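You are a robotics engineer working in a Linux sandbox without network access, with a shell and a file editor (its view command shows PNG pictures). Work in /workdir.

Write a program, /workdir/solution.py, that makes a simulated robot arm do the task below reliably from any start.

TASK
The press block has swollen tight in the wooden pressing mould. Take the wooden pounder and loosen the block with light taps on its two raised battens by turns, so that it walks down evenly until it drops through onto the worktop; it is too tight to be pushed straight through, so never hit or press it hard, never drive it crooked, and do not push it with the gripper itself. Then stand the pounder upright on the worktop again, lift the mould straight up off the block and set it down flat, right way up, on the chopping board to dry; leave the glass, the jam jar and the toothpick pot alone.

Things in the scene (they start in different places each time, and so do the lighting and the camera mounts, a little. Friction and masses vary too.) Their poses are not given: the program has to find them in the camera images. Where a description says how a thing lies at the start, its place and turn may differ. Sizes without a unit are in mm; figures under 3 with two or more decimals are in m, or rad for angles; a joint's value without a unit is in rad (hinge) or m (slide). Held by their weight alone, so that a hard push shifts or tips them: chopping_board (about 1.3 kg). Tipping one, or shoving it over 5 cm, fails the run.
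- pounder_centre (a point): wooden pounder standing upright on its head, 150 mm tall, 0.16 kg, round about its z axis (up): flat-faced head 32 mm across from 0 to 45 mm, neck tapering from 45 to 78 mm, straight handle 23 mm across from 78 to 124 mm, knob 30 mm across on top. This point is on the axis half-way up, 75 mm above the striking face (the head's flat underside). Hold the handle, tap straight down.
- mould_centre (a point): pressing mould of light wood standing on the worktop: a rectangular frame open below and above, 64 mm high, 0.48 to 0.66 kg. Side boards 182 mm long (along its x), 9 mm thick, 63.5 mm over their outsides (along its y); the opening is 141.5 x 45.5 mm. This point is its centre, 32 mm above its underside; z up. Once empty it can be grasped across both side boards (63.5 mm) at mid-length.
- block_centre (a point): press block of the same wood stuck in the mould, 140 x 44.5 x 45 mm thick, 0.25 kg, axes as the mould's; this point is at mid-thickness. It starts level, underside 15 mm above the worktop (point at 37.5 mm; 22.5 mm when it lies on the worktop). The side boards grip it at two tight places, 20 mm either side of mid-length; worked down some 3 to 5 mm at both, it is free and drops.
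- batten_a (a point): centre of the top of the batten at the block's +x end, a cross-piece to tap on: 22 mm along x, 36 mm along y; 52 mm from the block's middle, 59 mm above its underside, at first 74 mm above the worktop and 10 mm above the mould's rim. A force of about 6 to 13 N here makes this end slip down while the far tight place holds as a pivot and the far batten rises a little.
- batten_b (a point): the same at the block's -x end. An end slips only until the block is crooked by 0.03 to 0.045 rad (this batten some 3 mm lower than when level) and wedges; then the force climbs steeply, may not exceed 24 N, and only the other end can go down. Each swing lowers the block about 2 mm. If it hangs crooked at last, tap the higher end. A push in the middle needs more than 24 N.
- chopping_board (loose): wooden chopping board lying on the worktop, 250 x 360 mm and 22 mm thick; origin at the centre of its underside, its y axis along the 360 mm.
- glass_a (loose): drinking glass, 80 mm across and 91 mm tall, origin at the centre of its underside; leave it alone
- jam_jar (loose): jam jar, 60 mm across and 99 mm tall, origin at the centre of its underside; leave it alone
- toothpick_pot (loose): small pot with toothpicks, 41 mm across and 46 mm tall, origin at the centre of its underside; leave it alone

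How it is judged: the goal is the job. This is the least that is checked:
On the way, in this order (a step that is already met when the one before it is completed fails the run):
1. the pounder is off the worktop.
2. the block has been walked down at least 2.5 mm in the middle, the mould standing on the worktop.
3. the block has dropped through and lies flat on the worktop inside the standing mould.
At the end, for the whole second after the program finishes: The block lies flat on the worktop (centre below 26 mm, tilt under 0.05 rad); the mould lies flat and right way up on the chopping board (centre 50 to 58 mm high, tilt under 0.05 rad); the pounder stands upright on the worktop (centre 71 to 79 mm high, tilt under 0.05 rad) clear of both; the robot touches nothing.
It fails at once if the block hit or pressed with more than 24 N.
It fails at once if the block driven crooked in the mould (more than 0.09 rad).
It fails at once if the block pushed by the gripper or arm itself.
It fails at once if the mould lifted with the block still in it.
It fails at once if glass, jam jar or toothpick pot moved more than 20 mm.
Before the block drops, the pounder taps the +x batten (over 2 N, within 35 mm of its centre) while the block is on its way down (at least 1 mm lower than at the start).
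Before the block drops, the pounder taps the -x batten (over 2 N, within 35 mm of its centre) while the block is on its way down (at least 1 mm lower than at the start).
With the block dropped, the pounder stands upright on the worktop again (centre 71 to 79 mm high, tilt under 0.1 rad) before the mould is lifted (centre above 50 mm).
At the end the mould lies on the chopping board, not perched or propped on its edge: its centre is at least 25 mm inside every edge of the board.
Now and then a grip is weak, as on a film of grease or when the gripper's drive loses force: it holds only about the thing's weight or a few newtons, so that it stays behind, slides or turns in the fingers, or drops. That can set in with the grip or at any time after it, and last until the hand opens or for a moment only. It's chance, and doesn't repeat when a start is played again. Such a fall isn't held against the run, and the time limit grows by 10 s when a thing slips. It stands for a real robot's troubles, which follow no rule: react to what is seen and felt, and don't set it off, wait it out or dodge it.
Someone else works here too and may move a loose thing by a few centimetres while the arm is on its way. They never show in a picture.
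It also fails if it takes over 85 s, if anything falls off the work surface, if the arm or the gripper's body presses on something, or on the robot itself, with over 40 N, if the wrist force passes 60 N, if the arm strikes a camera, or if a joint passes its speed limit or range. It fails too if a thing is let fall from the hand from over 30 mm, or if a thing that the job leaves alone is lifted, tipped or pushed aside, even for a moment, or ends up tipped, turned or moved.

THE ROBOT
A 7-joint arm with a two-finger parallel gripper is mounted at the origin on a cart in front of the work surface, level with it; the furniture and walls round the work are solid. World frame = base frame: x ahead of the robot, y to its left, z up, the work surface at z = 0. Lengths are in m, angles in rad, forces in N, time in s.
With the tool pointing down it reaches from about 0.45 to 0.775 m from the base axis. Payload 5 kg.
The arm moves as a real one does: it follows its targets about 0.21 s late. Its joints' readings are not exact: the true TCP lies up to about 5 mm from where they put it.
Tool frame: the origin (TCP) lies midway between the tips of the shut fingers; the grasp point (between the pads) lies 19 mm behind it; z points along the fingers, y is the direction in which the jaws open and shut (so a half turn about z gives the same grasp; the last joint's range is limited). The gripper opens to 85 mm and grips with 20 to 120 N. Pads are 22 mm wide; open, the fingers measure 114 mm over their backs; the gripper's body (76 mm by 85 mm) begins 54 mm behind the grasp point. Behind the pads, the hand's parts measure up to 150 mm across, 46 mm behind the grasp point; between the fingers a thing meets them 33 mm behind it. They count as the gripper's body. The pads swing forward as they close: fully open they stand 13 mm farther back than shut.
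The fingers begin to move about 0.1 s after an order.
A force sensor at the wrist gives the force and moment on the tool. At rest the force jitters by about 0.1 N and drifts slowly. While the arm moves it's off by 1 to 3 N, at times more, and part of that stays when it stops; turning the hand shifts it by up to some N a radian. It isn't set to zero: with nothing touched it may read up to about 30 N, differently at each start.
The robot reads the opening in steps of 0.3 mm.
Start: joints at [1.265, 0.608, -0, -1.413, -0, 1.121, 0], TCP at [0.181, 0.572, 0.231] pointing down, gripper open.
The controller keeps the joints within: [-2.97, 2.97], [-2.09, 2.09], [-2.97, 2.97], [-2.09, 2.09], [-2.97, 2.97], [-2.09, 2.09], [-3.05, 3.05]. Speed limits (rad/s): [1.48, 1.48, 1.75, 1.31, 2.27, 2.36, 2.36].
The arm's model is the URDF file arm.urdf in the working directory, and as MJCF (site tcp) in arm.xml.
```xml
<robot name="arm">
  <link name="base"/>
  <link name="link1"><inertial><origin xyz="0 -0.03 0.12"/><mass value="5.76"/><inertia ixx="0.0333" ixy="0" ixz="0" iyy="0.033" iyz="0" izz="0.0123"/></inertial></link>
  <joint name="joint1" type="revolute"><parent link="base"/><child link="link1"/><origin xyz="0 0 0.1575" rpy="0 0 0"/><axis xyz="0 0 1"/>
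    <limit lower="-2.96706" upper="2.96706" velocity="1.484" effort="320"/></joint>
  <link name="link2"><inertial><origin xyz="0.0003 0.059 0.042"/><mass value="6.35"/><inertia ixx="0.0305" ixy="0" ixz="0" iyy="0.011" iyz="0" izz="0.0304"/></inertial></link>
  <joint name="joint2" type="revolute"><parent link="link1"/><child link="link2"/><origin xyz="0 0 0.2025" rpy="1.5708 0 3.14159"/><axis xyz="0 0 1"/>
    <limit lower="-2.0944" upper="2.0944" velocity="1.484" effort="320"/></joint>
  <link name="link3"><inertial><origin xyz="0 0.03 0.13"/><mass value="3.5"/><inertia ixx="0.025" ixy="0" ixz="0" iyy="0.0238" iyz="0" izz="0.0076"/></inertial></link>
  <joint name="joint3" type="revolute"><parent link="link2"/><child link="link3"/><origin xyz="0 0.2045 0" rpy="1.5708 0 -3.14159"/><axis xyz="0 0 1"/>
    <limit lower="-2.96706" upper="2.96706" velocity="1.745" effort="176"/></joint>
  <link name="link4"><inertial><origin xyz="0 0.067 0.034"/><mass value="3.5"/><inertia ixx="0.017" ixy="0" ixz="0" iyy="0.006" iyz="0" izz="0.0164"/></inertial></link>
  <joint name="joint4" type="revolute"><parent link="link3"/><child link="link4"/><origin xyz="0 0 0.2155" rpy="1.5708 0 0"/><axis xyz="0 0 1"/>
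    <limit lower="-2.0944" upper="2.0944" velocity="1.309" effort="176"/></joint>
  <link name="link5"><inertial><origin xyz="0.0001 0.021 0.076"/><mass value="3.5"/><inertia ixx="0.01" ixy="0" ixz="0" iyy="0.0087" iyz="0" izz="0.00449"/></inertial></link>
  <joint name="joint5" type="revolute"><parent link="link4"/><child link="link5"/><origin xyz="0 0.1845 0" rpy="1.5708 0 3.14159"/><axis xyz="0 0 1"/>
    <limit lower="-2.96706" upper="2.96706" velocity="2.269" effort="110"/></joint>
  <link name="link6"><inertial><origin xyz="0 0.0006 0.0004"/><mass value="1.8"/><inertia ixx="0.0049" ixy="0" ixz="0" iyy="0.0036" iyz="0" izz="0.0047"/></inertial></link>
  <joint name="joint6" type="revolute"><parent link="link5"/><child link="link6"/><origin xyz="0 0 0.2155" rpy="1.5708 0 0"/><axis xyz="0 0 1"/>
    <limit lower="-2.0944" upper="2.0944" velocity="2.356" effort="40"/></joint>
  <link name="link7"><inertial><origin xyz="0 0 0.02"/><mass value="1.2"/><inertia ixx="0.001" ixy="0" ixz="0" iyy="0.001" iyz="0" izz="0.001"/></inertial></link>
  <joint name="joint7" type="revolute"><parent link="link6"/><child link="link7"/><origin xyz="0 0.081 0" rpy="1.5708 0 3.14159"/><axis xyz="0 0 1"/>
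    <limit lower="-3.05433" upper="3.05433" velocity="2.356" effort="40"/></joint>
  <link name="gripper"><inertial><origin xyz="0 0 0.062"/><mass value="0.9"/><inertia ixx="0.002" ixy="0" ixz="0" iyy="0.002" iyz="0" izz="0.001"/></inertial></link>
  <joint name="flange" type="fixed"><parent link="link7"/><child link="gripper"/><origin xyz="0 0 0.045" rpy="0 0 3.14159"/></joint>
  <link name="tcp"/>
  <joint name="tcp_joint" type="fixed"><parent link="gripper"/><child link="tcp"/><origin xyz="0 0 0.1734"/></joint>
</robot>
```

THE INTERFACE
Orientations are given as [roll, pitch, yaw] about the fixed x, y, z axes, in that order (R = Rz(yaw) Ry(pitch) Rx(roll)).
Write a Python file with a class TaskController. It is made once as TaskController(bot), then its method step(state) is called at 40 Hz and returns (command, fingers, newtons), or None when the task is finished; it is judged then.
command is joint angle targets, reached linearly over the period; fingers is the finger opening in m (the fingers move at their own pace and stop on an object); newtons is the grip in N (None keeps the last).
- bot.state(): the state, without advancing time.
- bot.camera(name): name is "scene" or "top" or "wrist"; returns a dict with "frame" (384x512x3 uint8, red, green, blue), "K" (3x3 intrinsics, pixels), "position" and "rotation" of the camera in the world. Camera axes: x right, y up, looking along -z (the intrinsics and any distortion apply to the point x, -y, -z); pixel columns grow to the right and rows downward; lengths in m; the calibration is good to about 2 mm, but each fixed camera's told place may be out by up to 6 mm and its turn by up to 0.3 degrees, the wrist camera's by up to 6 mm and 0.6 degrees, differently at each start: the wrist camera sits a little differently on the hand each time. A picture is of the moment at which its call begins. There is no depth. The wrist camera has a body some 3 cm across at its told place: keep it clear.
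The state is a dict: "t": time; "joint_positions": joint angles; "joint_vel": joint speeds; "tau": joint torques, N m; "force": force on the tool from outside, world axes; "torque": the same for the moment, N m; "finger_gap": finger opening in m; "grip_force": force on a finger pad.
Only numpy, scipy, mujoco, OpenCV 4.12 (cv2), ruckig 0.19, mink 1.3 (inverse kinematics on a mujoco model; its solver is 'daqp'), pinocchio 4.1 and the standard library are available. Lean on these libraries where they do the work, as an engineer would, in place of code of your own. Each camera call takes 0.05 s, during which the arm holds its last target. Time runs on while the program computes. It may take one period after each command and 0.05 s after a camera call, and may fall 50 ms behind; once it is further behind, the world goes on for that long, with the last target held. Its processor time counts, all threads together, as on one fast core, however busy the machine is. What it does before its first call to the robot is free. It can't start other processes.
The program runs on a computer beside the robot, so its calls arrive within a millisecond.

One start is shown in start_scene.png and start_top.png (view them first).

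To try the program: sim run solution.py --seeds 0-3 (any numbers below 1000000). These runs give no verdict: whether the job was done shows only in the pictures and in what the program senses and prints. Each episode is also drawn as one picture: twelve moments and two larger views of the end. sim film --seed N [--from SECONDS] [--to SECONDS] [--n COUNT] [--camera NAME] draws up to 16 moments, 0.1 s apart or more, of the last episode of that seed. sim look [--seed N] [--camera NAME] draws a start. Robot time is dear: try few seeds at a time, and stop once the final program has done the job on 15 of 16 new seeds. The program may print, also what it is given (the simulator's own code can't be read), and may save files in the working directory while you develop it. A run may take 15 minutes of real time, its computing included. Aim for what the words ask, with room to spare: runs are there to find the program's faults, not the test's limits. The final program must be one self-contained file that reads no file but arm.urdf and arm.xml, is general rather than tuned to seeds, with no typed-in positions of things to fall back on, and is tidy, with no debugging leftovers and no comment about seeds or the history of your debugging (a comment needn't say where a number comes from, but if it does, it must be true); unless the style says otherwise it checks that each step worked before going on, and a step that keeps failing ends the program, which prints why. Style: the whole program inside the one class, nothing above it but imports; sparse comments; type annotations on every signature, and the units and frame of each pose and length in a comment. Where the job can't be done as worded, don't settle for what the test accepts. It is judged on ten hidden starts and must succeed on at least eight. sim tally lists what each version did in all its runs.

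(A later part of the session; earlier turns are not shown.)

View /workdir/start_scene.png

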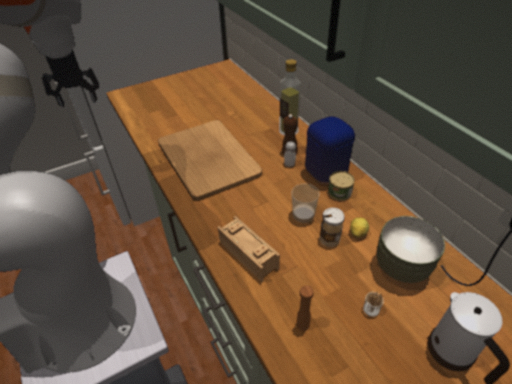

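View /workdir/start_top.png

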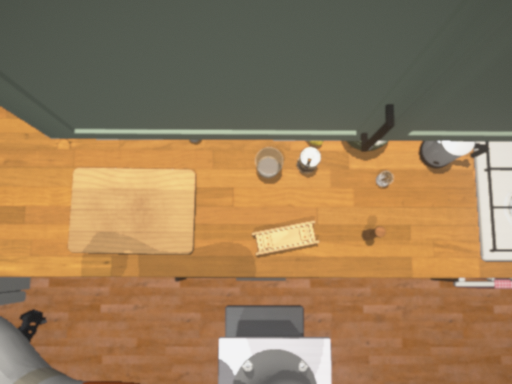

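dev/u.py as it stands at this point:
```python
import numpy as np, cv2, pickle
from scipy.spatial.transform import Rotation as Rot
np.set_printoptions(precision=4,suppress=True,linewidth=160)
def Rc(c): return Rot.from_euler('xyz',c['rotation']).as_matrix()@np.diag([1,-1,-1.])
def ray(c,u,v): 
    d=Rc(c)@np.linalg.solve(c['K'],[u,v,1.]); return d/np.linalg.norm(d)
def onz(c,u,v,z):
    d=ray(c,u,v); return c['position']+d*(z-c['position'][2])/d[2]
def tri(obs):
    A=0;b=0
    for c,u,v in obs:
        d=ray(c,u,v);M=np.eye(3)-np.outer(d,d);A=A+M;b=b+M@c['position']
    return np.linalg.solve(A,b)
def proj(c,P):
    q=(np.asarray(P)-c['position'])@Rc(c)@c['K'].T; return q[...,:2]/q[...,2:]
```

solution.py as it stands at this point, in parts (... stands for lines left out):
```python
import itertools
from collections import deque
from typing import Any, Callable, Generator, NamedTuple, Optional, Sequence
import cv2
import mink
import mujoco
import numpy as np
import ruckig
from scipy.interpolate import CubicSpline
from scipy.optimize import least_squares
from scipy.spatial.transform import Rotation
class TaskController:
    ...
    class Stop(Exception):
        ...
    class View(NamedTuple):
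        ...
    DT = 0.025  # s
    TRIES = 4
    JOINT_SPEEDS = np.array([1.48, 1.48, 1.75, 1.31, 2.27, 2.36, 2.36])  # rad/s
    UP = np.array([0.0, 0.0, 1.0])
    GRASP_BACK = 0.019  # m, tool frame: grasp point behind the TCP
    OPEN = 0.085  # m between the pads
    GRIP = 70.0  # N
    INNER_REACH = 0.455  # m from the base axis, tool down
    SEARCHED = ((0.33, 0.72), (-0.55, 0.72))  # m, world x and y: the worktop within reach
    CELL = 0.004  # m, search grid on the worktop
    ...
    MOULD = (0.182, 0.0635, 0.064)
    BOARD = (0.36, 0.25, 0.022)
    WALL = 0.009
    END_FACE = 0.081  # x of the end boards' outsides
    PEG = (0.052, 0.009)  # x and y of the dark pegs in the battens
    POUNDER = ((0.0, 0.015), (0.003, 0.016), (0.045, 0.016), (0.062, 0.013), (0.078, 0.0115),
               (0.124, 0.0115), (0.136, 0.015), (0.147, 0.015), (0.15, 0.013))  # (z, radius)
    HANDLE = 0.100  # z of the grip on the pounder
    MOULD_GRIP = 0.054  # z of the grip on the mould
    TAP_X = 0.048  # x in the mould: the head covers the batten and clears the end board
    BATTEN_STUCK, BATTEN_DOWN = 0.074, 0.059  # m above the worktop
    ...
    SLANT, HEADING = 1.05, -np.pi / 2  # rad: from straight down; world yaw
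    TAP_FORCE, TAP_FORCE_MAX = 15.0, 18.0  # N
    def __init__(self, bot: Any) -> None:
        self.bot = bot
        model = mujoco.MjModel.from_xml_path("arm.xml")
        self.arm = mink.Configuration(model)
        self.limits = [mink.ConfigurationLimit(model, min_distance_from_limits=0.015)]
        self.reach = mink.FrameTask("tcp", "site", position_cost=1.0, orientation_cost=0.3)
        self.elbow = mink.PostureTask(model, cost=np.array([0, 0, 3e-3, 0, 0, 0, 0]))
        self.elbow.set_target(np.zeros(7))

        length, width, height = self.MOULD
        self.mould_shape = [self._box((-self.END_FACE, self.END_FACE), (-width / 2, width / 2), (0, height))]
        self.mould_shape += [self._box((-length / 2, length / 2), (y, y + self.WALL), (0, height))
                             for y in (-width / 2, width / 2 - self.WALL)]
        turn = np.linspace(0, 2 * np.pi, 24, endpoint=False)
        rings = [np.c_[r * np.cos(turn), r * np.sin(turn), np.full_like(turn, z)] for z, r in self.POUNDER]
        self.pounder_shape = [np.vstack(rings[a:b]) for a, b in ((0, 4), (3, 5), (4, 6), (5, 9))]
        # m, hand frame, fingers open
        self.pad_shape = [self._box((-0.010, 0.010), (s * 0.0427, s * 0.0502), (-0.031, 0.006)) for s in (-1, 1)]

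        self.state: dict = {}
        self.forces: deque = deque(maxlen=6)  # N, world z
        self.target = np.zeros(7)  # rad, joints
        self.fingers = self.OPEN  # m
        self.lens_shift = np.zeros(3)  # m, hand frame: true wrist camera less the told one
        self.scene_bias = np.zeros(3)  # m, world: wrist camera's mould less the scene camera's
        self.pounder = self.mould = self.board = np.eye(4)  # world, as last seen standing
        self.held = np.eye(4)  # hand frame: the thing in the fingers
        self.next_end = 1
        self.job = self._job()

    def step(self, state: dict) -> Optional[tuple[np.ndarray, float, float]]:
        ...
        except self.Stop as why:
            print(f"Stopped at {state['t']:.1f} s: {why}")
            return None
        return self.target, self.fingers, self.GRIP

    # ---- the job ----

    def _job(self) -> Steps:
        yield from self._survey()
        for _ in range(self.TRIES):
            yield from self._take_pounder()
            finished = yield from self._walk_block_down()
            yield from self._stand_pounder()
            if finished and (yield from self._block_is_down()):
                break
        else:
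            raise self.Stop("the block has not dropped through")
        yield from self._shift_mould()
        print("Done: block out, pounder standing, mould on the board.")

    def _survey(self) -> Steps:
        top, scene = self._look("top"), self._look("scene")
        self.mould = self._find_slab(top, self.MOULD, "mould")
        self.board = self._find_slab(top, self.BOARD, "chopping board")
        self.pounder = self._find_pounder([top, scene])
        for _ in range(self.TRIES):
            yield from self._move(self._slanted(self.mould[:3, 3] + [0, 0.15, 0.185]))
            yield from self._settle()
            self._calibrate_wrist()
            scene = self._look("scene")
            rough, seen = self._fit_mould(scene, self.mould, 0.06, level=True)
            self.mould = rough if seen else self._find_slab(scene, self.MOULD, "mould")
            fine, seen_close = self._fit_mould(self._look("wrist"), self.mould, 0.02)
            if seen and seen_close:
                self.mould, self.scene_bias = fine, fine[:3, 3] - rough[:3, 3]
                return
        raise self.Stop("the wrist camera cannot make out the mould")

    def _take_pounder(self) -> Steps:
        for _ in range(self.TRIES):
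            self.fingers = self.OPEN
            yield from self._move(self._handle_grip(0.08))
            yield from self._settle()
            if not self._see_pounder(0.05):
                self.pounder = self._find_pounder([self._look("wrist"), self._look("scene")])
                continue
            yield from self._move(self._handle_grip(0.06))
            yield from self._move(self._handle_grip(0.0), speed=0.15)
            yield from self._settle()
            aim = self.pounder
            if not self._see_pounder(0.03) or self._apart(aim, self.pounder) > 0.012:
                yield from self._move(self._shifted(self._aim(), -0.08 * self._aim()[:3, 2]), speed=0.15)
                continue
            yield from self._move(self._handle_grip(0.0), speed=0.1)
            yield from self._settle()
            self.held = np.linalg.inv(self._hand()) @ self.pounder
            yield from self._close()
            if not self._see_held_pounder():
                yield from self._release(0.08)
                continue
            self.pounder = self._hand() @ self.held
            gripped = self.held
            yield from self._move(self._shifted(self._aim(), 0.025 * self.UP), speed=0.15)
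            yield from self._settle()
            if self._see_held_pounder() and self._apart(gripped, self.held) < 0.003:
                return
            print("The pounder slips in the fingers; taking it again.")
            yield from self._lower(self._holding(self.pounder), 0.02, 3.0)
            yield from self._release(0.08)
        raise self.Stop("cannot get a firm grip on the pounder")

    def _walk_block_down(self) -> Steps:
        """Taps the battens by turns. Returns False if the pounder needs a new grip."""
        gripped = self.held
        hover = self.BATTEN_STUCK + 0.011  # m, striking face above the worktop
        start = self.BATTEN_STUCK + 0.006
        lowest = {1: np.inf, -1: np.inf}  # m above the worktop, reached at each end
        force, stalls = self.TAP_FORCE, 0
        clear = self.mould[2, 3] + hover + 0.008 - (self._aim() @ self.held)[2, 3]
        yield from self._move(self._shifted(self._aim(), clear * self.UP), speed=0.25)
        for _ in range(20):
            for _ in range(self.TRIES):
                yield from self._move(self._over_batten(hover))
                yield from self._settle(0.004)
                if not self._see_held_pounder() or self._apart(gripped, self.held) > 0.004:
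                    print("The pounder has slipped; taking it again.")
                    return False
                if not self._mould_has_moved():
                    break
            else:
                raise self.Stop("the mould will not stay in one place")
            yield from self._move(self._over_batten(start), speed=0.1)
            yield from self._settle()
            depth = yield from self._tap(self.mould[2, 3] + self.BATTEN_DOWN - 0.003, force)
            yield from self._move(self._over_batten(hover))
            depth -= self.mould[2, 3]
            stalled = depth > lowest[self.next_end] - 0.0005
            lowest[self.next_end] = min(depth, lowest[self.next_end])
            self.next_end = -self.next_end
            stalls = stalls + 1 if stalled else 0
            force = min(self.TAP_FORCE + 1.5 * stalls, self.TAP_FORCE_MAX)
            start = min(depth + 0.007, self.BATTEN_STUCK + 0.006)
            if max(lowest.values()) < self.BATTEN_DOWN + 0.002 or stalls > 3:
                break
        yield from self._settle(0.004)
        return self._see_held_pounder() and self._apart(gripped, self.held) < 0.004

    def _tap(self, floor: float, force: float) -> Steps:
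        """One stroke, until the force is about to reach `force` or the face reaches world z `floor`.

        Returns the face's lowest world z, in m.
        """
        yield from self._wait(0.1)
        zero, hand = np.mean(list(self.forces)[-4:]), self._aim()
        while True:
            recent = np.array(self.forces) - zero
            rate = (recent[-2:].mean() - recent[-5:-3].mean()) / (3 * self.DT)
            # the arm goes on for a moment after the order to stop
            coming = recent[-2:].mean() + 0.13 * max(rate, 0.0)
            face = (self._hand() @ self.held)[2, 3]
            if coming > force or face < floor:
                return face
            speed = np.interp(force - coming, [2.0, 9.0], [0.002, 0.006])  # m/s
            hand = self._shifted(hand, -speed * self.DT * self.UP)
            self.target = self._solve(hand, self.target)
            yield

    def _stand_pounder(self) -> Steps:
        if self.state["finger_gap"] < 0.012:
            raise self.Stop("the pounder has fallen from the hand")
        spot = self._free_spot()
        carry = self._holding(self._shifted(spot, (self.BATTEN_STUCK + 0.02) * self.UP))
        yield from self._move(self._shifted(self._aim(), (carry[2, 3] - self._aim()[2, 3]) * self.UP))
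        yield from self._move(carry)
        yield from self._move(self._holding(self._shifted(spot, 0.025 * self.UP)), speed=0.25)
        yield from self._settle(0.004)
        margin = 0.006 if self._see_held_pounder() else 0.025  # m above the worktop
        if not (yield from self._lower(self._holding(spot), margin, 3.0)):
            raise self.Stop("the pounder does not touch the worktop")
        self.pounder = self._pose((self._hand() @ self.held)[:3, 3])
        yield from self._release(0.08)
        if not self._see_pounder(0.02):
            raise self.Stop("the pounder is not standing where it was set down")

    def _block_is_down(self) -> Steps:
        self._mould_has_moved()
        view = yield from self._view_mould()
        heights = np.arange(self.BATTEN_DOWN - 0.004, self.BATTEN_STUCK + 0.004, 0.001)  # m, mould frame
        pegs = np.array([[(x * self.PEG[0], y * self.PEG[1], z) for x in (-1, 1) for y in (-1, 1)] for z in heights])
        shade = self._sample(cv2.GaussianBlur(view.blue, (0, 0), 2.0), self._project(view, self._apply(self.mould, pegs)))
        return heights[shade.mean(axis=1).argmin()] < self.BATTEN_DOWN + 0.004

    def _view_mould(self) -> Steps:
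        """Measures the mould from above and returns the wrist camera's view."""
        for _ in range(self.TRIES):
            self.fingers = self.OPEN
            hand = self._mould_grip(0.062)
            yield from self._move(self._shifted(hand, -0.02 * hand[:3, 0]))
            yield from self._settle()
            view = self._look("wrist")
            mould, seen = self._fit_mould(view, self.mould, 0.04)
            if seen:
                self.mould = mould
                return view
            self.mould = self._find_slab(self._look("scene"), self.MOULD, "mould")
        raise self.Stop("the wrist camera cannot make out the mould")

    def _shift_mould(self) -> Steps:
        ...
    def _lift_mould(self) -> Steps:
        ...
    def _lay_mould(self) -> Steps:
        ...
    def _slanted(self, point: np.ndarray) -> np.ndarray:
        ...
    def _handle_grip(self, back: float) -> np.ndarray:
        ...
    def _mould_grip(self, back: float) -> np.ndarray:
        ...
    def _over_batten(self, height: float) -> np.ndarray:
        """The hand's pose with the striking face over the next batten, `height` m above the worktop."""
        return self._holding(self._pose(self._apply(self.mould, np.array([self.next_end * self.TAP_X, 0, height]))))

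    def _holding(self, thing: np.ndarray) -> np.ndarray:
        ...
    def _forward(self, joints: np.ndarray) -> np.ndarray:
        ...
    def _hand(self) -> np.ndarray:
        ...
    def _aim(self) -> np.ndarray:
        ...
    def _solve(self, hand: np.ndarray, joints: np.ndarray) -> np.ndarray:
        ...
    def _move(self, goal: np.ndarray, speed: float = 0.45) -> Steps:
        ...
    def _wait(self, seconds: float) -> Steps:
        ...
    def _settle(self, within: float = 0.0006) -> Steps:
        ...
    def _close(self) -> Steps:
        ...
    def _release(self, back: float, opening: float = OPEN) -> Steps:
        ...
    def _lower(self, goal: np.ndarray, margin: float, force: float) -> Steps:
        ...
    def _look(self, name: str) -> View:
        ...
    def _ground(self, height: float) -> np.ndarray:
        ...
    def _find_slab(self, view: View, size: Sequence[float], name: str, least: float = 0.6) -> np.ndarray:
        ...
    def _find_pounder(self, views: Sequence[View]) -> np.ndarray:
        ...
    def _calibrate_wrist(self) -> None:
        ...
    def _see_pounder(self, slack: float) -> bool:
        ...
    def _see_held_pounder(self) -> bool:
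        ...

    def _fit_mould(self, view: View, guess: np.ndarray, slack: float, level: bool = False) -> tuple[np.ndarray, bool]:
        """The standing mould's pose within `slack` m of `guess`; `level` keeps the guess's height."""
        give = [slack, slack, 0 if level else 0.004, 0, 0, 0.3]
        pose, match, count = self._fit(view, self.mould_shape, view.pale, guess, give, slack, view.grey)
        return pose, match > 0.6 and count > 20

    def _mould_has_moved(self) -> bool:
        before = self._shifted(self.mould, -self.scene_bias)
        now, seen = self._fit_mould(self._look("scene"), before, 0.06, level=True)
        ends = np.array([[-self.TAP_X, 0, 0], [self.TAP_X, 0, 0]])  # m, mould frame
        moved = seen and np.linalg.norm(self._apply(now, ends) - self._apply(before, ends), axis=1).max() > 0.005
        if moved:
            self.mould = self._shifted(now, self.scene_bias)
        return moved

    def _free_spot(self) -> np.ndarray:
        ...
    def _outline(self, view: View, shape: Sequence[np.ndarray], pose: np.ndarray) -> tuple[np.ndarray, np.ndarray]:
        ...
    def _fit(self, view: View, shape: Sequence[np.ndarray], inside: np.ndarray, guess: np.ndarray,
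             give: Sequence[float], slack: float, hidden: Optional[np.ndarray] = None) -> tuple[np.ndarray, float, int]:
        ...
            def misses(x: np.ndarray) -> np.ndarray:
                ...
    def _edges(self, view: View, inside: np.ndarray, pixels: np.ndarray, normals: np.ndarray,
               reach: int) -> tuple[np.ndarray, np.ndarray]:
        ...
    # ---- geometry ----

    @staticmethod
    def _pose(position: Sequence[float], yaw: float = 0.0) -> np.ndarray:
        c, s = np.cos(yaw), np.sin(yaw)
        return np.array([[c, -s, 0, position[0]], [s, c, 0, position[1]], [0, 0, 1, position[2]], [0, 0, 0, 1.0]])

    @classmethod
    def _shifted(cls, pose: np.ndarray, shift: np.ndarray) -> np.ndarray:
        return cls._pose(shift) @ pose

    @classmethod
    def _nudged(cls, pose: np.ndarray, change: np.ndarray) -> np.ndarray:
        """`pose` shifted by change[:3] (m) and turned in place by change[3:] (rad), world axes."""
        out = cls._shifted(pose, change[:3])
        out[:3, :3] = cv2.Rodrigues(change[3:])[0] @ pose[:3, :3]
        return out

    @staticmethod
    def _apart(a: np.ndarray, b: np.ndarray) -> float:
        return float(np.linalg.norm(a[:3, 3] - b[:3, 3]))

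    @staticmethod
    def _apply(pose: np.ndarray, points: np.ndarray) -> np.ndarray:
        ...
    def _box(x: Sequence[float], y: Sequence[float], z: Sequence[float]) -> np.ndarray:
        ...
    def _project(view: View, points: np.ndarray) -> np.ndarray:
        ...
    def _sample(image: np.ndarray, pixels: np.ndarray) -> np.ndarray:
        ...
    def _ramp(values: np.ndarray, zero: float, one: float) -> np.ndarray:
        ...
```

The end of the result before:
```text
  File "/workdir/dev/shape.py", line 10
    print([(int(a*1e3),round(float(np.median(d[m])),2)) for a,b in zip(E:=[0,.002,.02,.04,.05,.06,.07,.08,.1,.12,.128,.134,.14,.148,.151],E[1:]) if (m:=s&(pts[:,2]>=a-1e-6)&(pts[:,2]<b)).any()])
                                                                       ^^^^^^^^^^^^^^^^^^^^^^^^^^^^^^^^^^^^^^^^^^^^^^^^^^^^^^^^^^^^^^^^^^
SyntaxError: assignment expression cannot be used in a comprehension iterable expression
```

```bash
cd /workdir && sed -i '10d' dev/shape.py && python3 dev/shape.py
```

```text
   fit [ 499.3 -147.2  139.6] yaw -1.570 match 0.51 n 86  34 ms
[ 0.0037 -0.0027  0.004 ]
   fit [ 507.2 -223.7   -7.9] yaw 0.000 match 1.00 n 90  25 ms
   fit [ 505.7 -217.5   -5.9] yaw 0.000 match 0.99 n 123  27 ms
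   fit [ 505.  -215.7   -4.2] yaw 0.000 match 0.88 n 120  43 ms
[ 0.4394 -1.5064 -4.9599 -0.7526 -0.461   0.3161  0.1965  0.4015 -0.0797  0.2107 -0.0628 -0.1784] 0.7656720035763138
   fit [478.   26.4  -2.5] yaw -1.779 match 0.96 n 216  61 ms
-0.052 -0.009 | -0.052 0.009 | 0.053 -0.0095 | 0.053 0.009 | 
   fit [477.7  29.5  -1.3] yaw -1.789 match 0.96 n 399  43 ms
-0.056 -0.009 | -0.0565 0.0095 | 0.052 -0.009 | 0.0525 0.009 |
```

```bash
cd /workdir && python3 - <<'E'
s=open('solution.py').read()
def between(a,b,new):
    global s
    i=s.index(a); j=s.index(b,i); s=s[:i]+new+s[j:]
between("    def _job(self)","    def _take_pounder",'''    def _job(self) -> Steps:
        top, scene = self._look("top"), self._look("scene")
        self.mould = self._find_slab(top, self.MOULD, "mould")
        self.board = self._find_slab(top, self.BOARD, "chopping board")
        self.pounder = self._find_pounder([top, scene])
        yield from self._inspect_block()
        for _ in range(self.TRIES):
            yield from self._take_pounder()
            finished = yield from self._walk_block_down()
            yield from self._stand_pounder()
            if finished and (yield from self._inspect_block()):
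                break
        else:
            raise self.Stop("the block has not dropped through")
        yield from self._view_mould()
        yield from self._shift_mould()
        print("Done: block out, pounder standing, mould on the board.")

    def _inspect_block(self) -> Steps:
        """Measures the mould and the battens' heights from a slant. Returns whether the block is down."""
        for _ in range(self.TRIES):
            yield from self._move(self._slanted(self.mould[:3, 3] + [0, 0.14, 0.18]))
            yield from self._settle()
            self._calibrate_wrist()
            scene, view = self._look("scene"), self._look("wrist")
            rough, seen = self._fit_mould(scene, self._flat(self.mould), 0.06, level=True)
            self.mould = rough if seen else self._find_slab(scene, self.MOULD, "mould")
            fine, seen_close = self._fit_mould(view, self.mould, 0.02)
            if seen and seen_close:
                break
        else:
            raise self.Stop("the wrist camera cannot make out the mould")
        self.mould, self.scene_bias = fine, fine[:3, 3] - rough[:3, 3]
        battens = {end: self._batten_height(view, end) for end in (1, -1)}
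        self.next_end = max(battens, key=battens.get)
        return max(battens.values()) < self.BATTEN_DOWN + 0.0025

''')
between("    def _walk_block_down","    def _stand_pounder",'''    def _walk_block_down(self) -> Steps:
        """Taps the battens by turns. Returns False if the pounder needs a new grip."""
        gripped = self.held
        hover = self.BATTEN_STUCK + 0.011  # m, striking face above the worktop
        start = self.BATTEN_STUCK + 0.006
        floor = self.BATTEN_DOWN + 0.0008
        lowest = {1: np.inf, -1: np.inf}  # m above the worktop, reached at each end
        stalls = floors = 0
        clear = self.mould[2, 3] + hover + 0.008 - (self._aim() @ self.held)[2, 3]
        yield from self._move(self._shifted(self._aim(), clear * self.UP), speed=0.25)
        while True:
            for _ in range(self.TRIES):
                yield from self._move(self._over_batten(hover))
                yield from self._settle(0.004)
                if not self._still_held(gripped):
                    return False
                if not self._mould_has_moved():
                    break
            else:
                raise self.Stop("the mould will not stay in one place")
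            yield from self._move(self._over_batten(start), speed=0.1)
            yield from self._settle()
            depth, peak = yield from self._tap(floor, min(self.TAP_FORCE + 1.5 * stalls, self.TAP_FORCE_MAX))
            yield from self._move(self._over_batten(hover))
            stalls = stalls + 1 if depth > lowest[self.next_end] - 0.0005 else 0
            floors = floors + 1 if depth < floor + 0.001 else 0
            lowest[self.next_end] = min(depth, lowest[self.next_end])
            start = min(depth + 0.007, self.BATTEN_STUCK + 0.006)
            self.next_end = -self.next_end
            if floors > 2 or (floors == 2 and peak < 1.2) or stalls > 3:
                return self._still_held(gripped)

    def _tap(self, floor: float, force: float) -> Steps:
        """One stroke, until the force is about to reach `force` or the face is down to `floor`.

        Returns the face's last height and the greatest force. Heights are in m above the worktop.
        """
        yield from self._wait(0.1)
        zero, hand, peak = np.mean(list(self.forces)[-4:]), self._aim(), 0.0
        while True:
            recent = np.array(self.forces) - zero
            now, peak = recent[-2:].mean(), max(peak, recent[-4:].mean())
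            # The arm goes on for a moment after the order to stop.
            coming = now + 0.13 * max(now - recent[-5:-3].mean(), 0.0) / (3 * self.DT)
            face = (self._hand() @ self.held)[2, 3] - self.mould[2, 3]
            if self.face_error is None and now > 1.5:
                self.face_error = float(np.clip(face + 0.0003 - self.BATTEN_STUCK, -0.005, 0.005))
            face -= self.face_error or 0.0
            if coming > force or face < floor + 0.0005:
                return face, peak
            speed = np.interp(force - coming, [2.0, 9.0], [0.002, 0.006])  # m/s
            hand = self._shifted(hand, -speed * self.DT * self.UP)
            self.target = self._solve(hand, self.target)
            yield

    def _still_held(self, gripped: np.ndarray) -> bool:
        """Whether the pounder is still near its pose `gripped` (hand frame)."""
        if self._see_held_pounder() and self._apart(gripped, self.held) < 0.003:
            return True
        print("The pounder has slipped in the fingers.")
        return False

''')
between("    def _block_is_down","    def _view_mould","")
s=s.replace('''            if self._see_held_pounder() and self._apart(gripped, self.held) < 0.003:
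                return
            print("The pounder slips in the fingers; taking it again.")
''','''            if self._still_held(gripped):
                return
''')
s=s.replace('''        return self._holding(self._pose(self._apply(self.mould, np.array([self.next_end * self.TAP_X, 0, height]))))''','''        face = np.array([self.next_end * self.TAP_X, 0, height + (self.face_error or 0.0)])  # m, mould frame
        return self._holding(self._pose(self._apply(self.mould, face)))''')
s=s.replace('''        self.next_end = 1
''','''        self.face_error: Optional[float] = None  # m, world z: striking face as seen, less as felt
        self.next_end = 1  # sign of x in the mould's frame
''')
s=s.replace('''    def _mould_has_moved''','''    def _batten_height(self, view: View, end: int) -> float:
        """The height (m above the worktop) at which the batten's two pegs line up with dark spots."""
        heights = np.arange(self.BATTEN_DOWN - 0.004, self.BATTEN_STUCK + 0.005, 0.0005)
        pegs = np.array([[(end * self.PEG[0], y * self.PEG[1], z) for y in (-1, 1)] for z in heights])
        shade = self._sample(cv2.GaussianBlur(view.blue, (0, 0), 1.0), self._project(view, self._apply(self.mould, pegs)))
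        return float(heights[shade.mean(axis=1).argmin()])

    def _mould_has_moved''')
s=s.replace('''    @classmethod
    def _nudged''','''    @classmethod
    def _flat(cls, pose: np.ndarray) -> np.ndarray:
        """`pose` set level on the worktop."""
        return cls._pose([*pose[:2, 3], 0.0], np.arctan2(pose[1, 0], pose[0, 0]))

    @classmethod
    def _nudged''')
s=s.replace('''        self.bot = bot
''','''        self.bot = bot
        cv2.setNumThreads(1)
''')
open('solution.py','w').write(s)
E
cat > dev/wrap.txt <<'E'

import pickle as _pk, time as _tm, inspect as _insp
_Base=TaskController
class TaskController(_Base):
    def __init__(s,bot):
        s.L=[]; s.P=[]; s.E=[]; s.name=None; outer=s; s.n=0
        class B:
            def camera(_,n):
                c=bot.camera(n); 
                if outer.name is None: outer.name='%05d'%(int(abs(c['position'][0]+c['position'][1])*1e7)%100000); print('log',outer.name)
                outer.P.append(dict(c,name=n,t=outer.state['t'],q=outer.state['joint_positions'],gap=outer.state['finger_gap'],lens=outer.lens_shift.copy(),where=outer.where()))
                return c
        super().__init__(B())
    def where(s):
        g=s.job; o=[]
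        while g is not None and hasattr(g,'gi_code'): o.append(g.gi_code.co_name); g=g.gi_yieldfrom
        return o
    def step(s,st):
        r=super().step(st); w=s.where()
        s.L.append(dict(st,cmd=s._aim()[:3,3],p=s._hand()[:3,3],w=w,held=s.held,face=(s._hand()@s.held)[2,3]-s.mould[2,3]-(s.face_error or 0)))
        s.n+=1
        if r is None: _pk.dump((s.L,s.P,s.E),open('dev/log_%s.pkl'%s.name,'wb'))
        return r
    def note(s,*a):
        s.E.append((s.state['t'],)+a)
    def _fit(s,view,shape,inside,guess,*a,**k):
        r=super()._fit(view,shape,inside,guess,*a,**k); s.note('fit',_insp.currentframe().f_back.f_code.co_name,len(s.P)-1,r); return r
    def _batten_height(s,v,e):
        r=super()._batten_height(v,e); print('t %.1f batten %d %.1f'%(s.state['t'],e,r*1e3)); return r
    def _tap(s,f,F):
        r=yield from super()._tap(f,F); print('t %.1f tap %d depth %.1f peak %.1f'%(s.state['t'],s.next_end,r[0]*1e3,r[1]),'err',s.face_error and round(s.face_error*1e3,1)); return r
E
cat > dev/go.sh <<'E'
cd /workdir; cat solution.py dev/wrap.txt $2 > dev/logged.py; sim run dev/logged.py --seeds $1
E
bash dev/go.sh 0-1
```

```text
seed 0: ran (56.93 s, 0.5 s of it while the program computed)
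  peaks (forces smoothed over 0.04 s; joint_speed as a share of its limit): {'wrist_N': 25.59, 'joint_speed': 0.71}
  printed:
    log 85003
    t 3.2 batten 1 75.5
    t 3.2 batten -1 74.0
    t 13.2 tap 1 depth 71.4 peak 12.4 err -2.5
    t 17.0 tap -1 depth 70.5 peak 11.7 err -2.5
    t 20.8 tap 1 depth 69.0 peak 11.1 err -2.5
    t 24.8 tap -1 depth 66.1 peak 10.4 err -2.5
    t 28.8 tap 1 depth 63.3 peak 8.1 err -2.5
    t 32.8 tap -1 depth 60.3 peak 1.6 err -2.5
    t 36.3 tap 1 depth 60.2 peak 0.3 err -2.5
    t 43.8 batten 1 60.0
    t 43.8 batten -1 59.0
    Done: block out, pounder standing, mould on the board.
seed 1: stopped at 45.24 s: the force at the wrist passed 60 N (45.24 s, 0.4 s of it while the program computed)
  peaks (forces smoothed over 0.04 s; joint_speed as a share of its limit): {'wrist_N': 63.06, 'joint_speed': 0.71}
  printed:
    log 75859
    t 3.2 batten 1 75.0
    t 3.2 batten -1 74.0
    t 13.9 tap 1 depth 70.9 peak 10.7 err -3.5
    t 18.1 tap -1 depth 69.2 peak 12.4 err -3.5
    t 22.0 tap 1 depth 66.7 peak 8.8 err -3.5
    t 25.9 tap -1 depth 64.0 peak 8.3 err -3.5
    t 30.0 tap 1 depth 60.3 peak 2.4 err -3.5
    t 33.5 tap -1 depth 60.2 peak 0.5 err -3.5
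    t 41.8 batten 1 61.0
    t 41.8 batten -1 60.5
seed 0 drawn, picture: /workdir/pics/film_6_0.png
seed 1 drawn, picture: /workdir/pics/film_6_1.png
2 run
```

```bash
cd /workdir && sim film --seed 1 --from 42.5 --to 45.24 --n 9 --camera wrist
```

View /workdir/pics/film_6_0.png

View /workdir/pics/film_6_1.png

```text
picture: /workdir/pics/part_1_1.png
```

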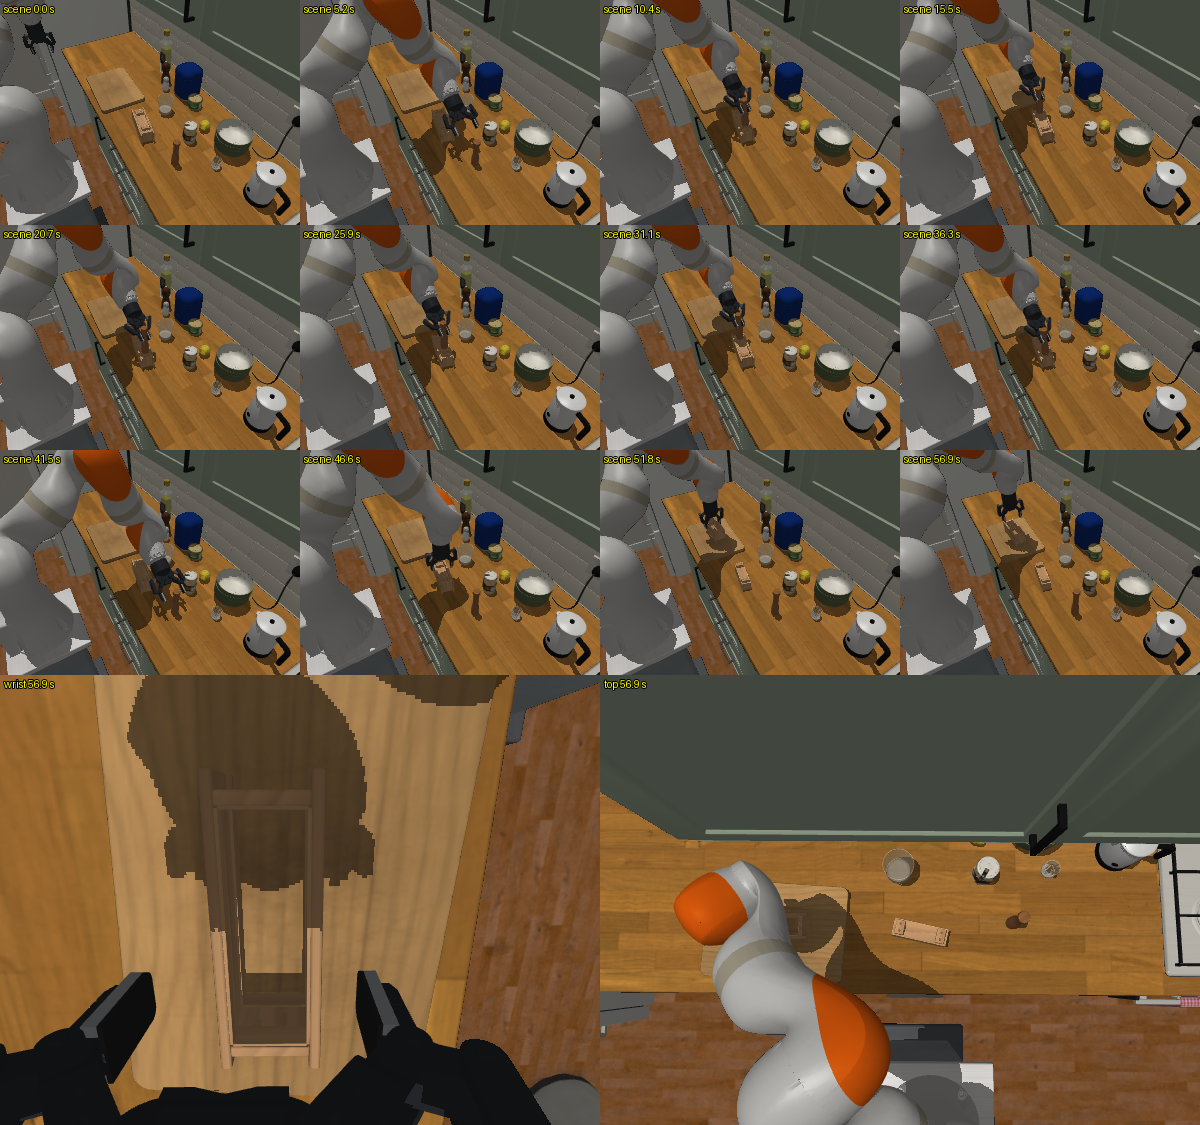

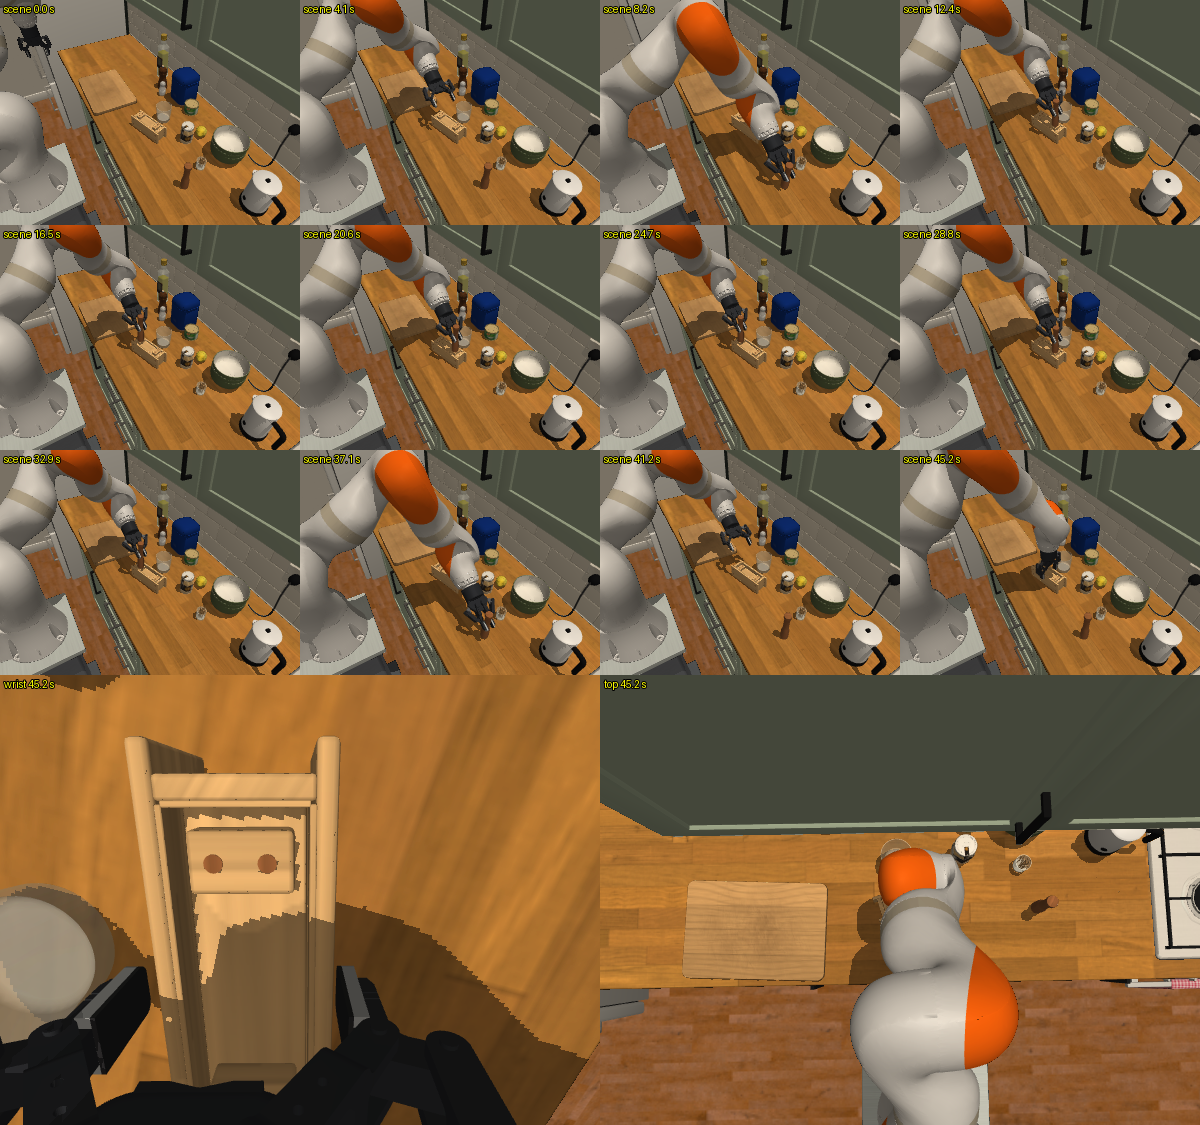

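```bash
cd /workdir && python3 -c "
import sys; sys.path[:0]=['dev']
from u import *
L,P,E=pickle.load(open('dev/log_85003.pkl','rb'))
g=lambda k:np.array([l[k] for l in L])
t,F=g('t'),g('force'); F=F-F[0]
i=[k for k,l in enumerate(L) if '_lift_mould' in l['w'] and '_close' in l['w']]
for k in range(i[0]-3,i[-1]+22): print('%.3f'%t[k],F[k],L[k]['finger_gap'],round(L[k]['grip_force'],1),L[k]['p']*1e3,L[k]['w'][-1])
cv2.imwrite('a.png',np.vstack([plot([(t[m],F[m,i]) for i in range(3)],h=330) for m in (t<13,(t>12)&(t<38),t>37)]))
prev=None
for l in L:
    w='/'.join(l['w'][1:3])
    if w!=prev: print('%.1f %s'%(l['t'],w),end='; '); prev=w
"
```

View /workdir/a.png

View /workdir/pics/part_1_1.png

```text
47.275 [-0.6739 -2.9166  0.0962] 0.080152 0.0 [477.6125  29.3767  53.8272] _settle
47.300 [-0.5907 -3.028   0.2661] 0.080152 0.0 [477.6155  29.3764  53.6293] _settle
47.325 [-0.5964 -2.9356  0.0245] 0.080152 0.0 [477.6169  29.378   53.4712] _settle
47.350 [-0.5778 -3.2185  0.1552] 0.080152 0.0 [477.6253  29.3752  53.3473] _close
47.375 [-0.6676 -2.9831  0.3838] 0.080152 0.0 [477.6239  29.3742  53.2435] _close
47.400 [-0.6132 -3.0217  0.3799] 0.080152 0.0 [477.6309  29.3738  53.164 ] _close
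47.425 [-0.5931 -3.3496  0.3649] 0.080152 0.0 [477.6285  29.3774  53.0994] _close
47.450 [-0.5453 -3.2011  0.4064] 0.080152 0.0 [477.63    29.3707  53.0507] _close
47.475 [-0.6748 -3.2435  0.1336] 0.07774400000000001 0.0 [477.6334  29.3762  53.0119] _close
47.500 [-0.6522 -3.1479  0.0802] 0.07430400000000001 0.0 [477.635   29.3748  52.9796] _close
47.525 [-0.5385 -3.0786  0.0271] 0.070864 0.0 [477.638   29.3697  52.9561] _close
47.550 [-0.6497 -3.1319  0.3076] 0.067424 0.0 [477.6371  29.3754  52.9356] _close
47.575 [-0.247  -3.1919  0.7873] 0.063984 0.4 [477.6327  29.3778  52.9175] _close
47.600 [-6.2198 -3.446  35.8106] 0.062608 68.5 [477.6137  29.3817  53.1456] _wait
47.625 [-6.3916 -3.4084 23.6258] 0.062608 71.7 [477.6789  29.3794  53.2415] _wait
47.650 [-6.1963 -3.493  24.0473] 0.062608 71.8 [477.6714  29.3819  53.2327] _wait
47.675 [-6.0497 -3.555  24.0093] 0.062608 71.9 [477.6729  29.3812  53.2315] _wait
47.700 [-6.217  -3.5163 24.0529] 0.062608 71.9 [477.6741  29.3765  53.2308] _wait
47.725 [-6.2021 -3.5149 24.1247] 0.062608 71.9 [477.675   29.3797  53.2317] _wait
47.750 [-6.1596 -3.469  24.1973] 0.062608 71.9 [477.6766  29.3807  53.2327] _move
47.775 [-6.387  -3.5667 24.437 ] 0.062608 71.9 [477.6716  29.382   53.2296] _move
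47.800 [-6.3285 -3.3993 24.4808] 0.062608 71.9 [477.676   29.381   53.2308] _move
47.825 [-6.1583 -3.481  24.1854] 0.062608 72.0 [477.6684  29.3794  53.2286] _move
47.850 [-5.8751 -3.5387 22.6556] 0.062608 71.9 [477.6629  29.3791  53.2399] _move
47.875 [-4.9145 -3.2081 17.6302] 0.062608 71.7 [477.6357  29.3761  53.2657] _move
47.900 [-2.8145 -3.2525  7.6342] 0.062264 74.1 [477.6277  29.3795  53.3332] _move
47.925 [ 0.2603 -3.1556 -6.9465] 0.062264 77.5 [477.6192  29.3805  53.4701] _move
47.950 [-0.1001 -2.9964 -6.6071] 0.062264 77.4 [477.5478  29.3689  53.7392] _move
47.975 [-0.2706 -2.8964 -6.7642] 0.062264 77.4 [477.48    29.366   54.2465] _move
48.000 [-0.6411 -3.1044 -6.4525] 0.062264 77.4 [477.4389  29.3583  54.9728] _move
48.025 [-0.1956 -2.8746 -5.9364] 0.062264 77.4 [477.4255  29.3618  55.887 ] _move
48.050 [-0.0794 -2.8746 -6.3929] 0.062264 77.4 [477.4219  29.3592  56.9583] _move
48.075 [-0.6709 -3.0417 -6.4376] 0.062264 77.4 [477.4346  29.3625  58.1621] _move
48.100 [-0.3135 -3.3169 -6.8766] 0.062264 77.4 [477.4503  29.367   59.4732] _move
48.125 [-0.5483 -3.1882 -6.6383] 0.062264 77.4 [477.4589  29.3625  60.8649] _move
48.150 [-0.5494 -3.4709 -6.2741] 0.062264 77.5 [477.4772  29.366   62.3339] _move
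48.175 [ 0.0523 -3.4129 -6.5213] 0.062264 77.4 [477.4852  29.3643  63.8522] _move
48.200 [-0.0855 -3.3837 -6.1076] 0.062264 77.4 [477.4951  29.3645  65.421 ] _move
48.225 [-0.5689 -3.6238 -6.3482] 0.062264 77.4 [477.5064  29.3646  67.0276] _move
48.250 [-0.5258 -3.6192 -6.2119] 0.062264 77.5 [477.5153  29.3675  68.6616] _move
0.0 _inspect_block/_move; 2.9 _inspect_block/_settle; 3.2 _take_pounder/_move; 4.5 _take_pounder/_settle; 5.0 _take_pounder/_move; 6.1 _take_pounder/_settle; 6.5 _take_pounder/_move; 6.7 _take_pounder/_settle; 6.9 _take_pounder/_close; 7.6 _take_pounder/_move; 8.1 _take_pounder/_settle; 8.4 _walk_block_down/_move; 10.0 _walk_block_down/_settle; 10.2 _walk_block_down/_move; 10.5 _walk_block_down/_settle; 10.8 _walk_block_down/_tap; 13.2 _walk_block_down/_move; 14.2 _walk_block_down/_settle; 14.4 _walk_block_down/_move; 14.8 _walk_block_down/_settle; 15.0 _walk_block_down/_tap; 17.0 _walk_block_down/_move; 18.1 _walk_block_down/_settle; 18.2 _walk_block_down/_move; 18.6 _walk_block_down/_settle; 18.9 _walk_block_down/_tap; 20.8 _walk_block_down/_move; 21.9 _walk_block_down/_settle; 22.1 _walk_block_down/_move; 22.5 _walk_block_down/_settle; 22.7 _walk_block_down/_tap; 24.8 _walk_block_down/_move; 25.9 _walk_block_down/_settle; 26.1 _walk_block_down/_move; 26.5 _walk_block_down/_settle; 26.8 _walk_block_down/_tap; 28.8 _walk_block_down/_move; 29.9 _walk_block_down/_settle; 30.1 _walk_block_down/_move; 30.5 _walk_block_down/_settle; 30.8 _walk_block_down/_tap; 32.8 _walk_block_down/_move; 33.9 _walk_block_down/_settle; 34.0 _walk_block_down/_move; 34.5 _walk_block_down/_settle; 34.8 _walk_block_down/_tap; 36.3 _walk_block_down/_move; 36.7 _stand_pounder/_move; 38.6 _stand_pounder/_settle; 38.8 _stand_pounder/_lower; 40.6 _stand_pounder/_release; 42.1 _inspect_block/_move; 43.4 _inspect_block/_settle; 43.8 _view_mould/_move; 45.5 _view_mould/_settle; 45.8 _shift_mould/_lift_mould; 49.0 _shift_mould/_lay_mould; 55.5 ;
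```

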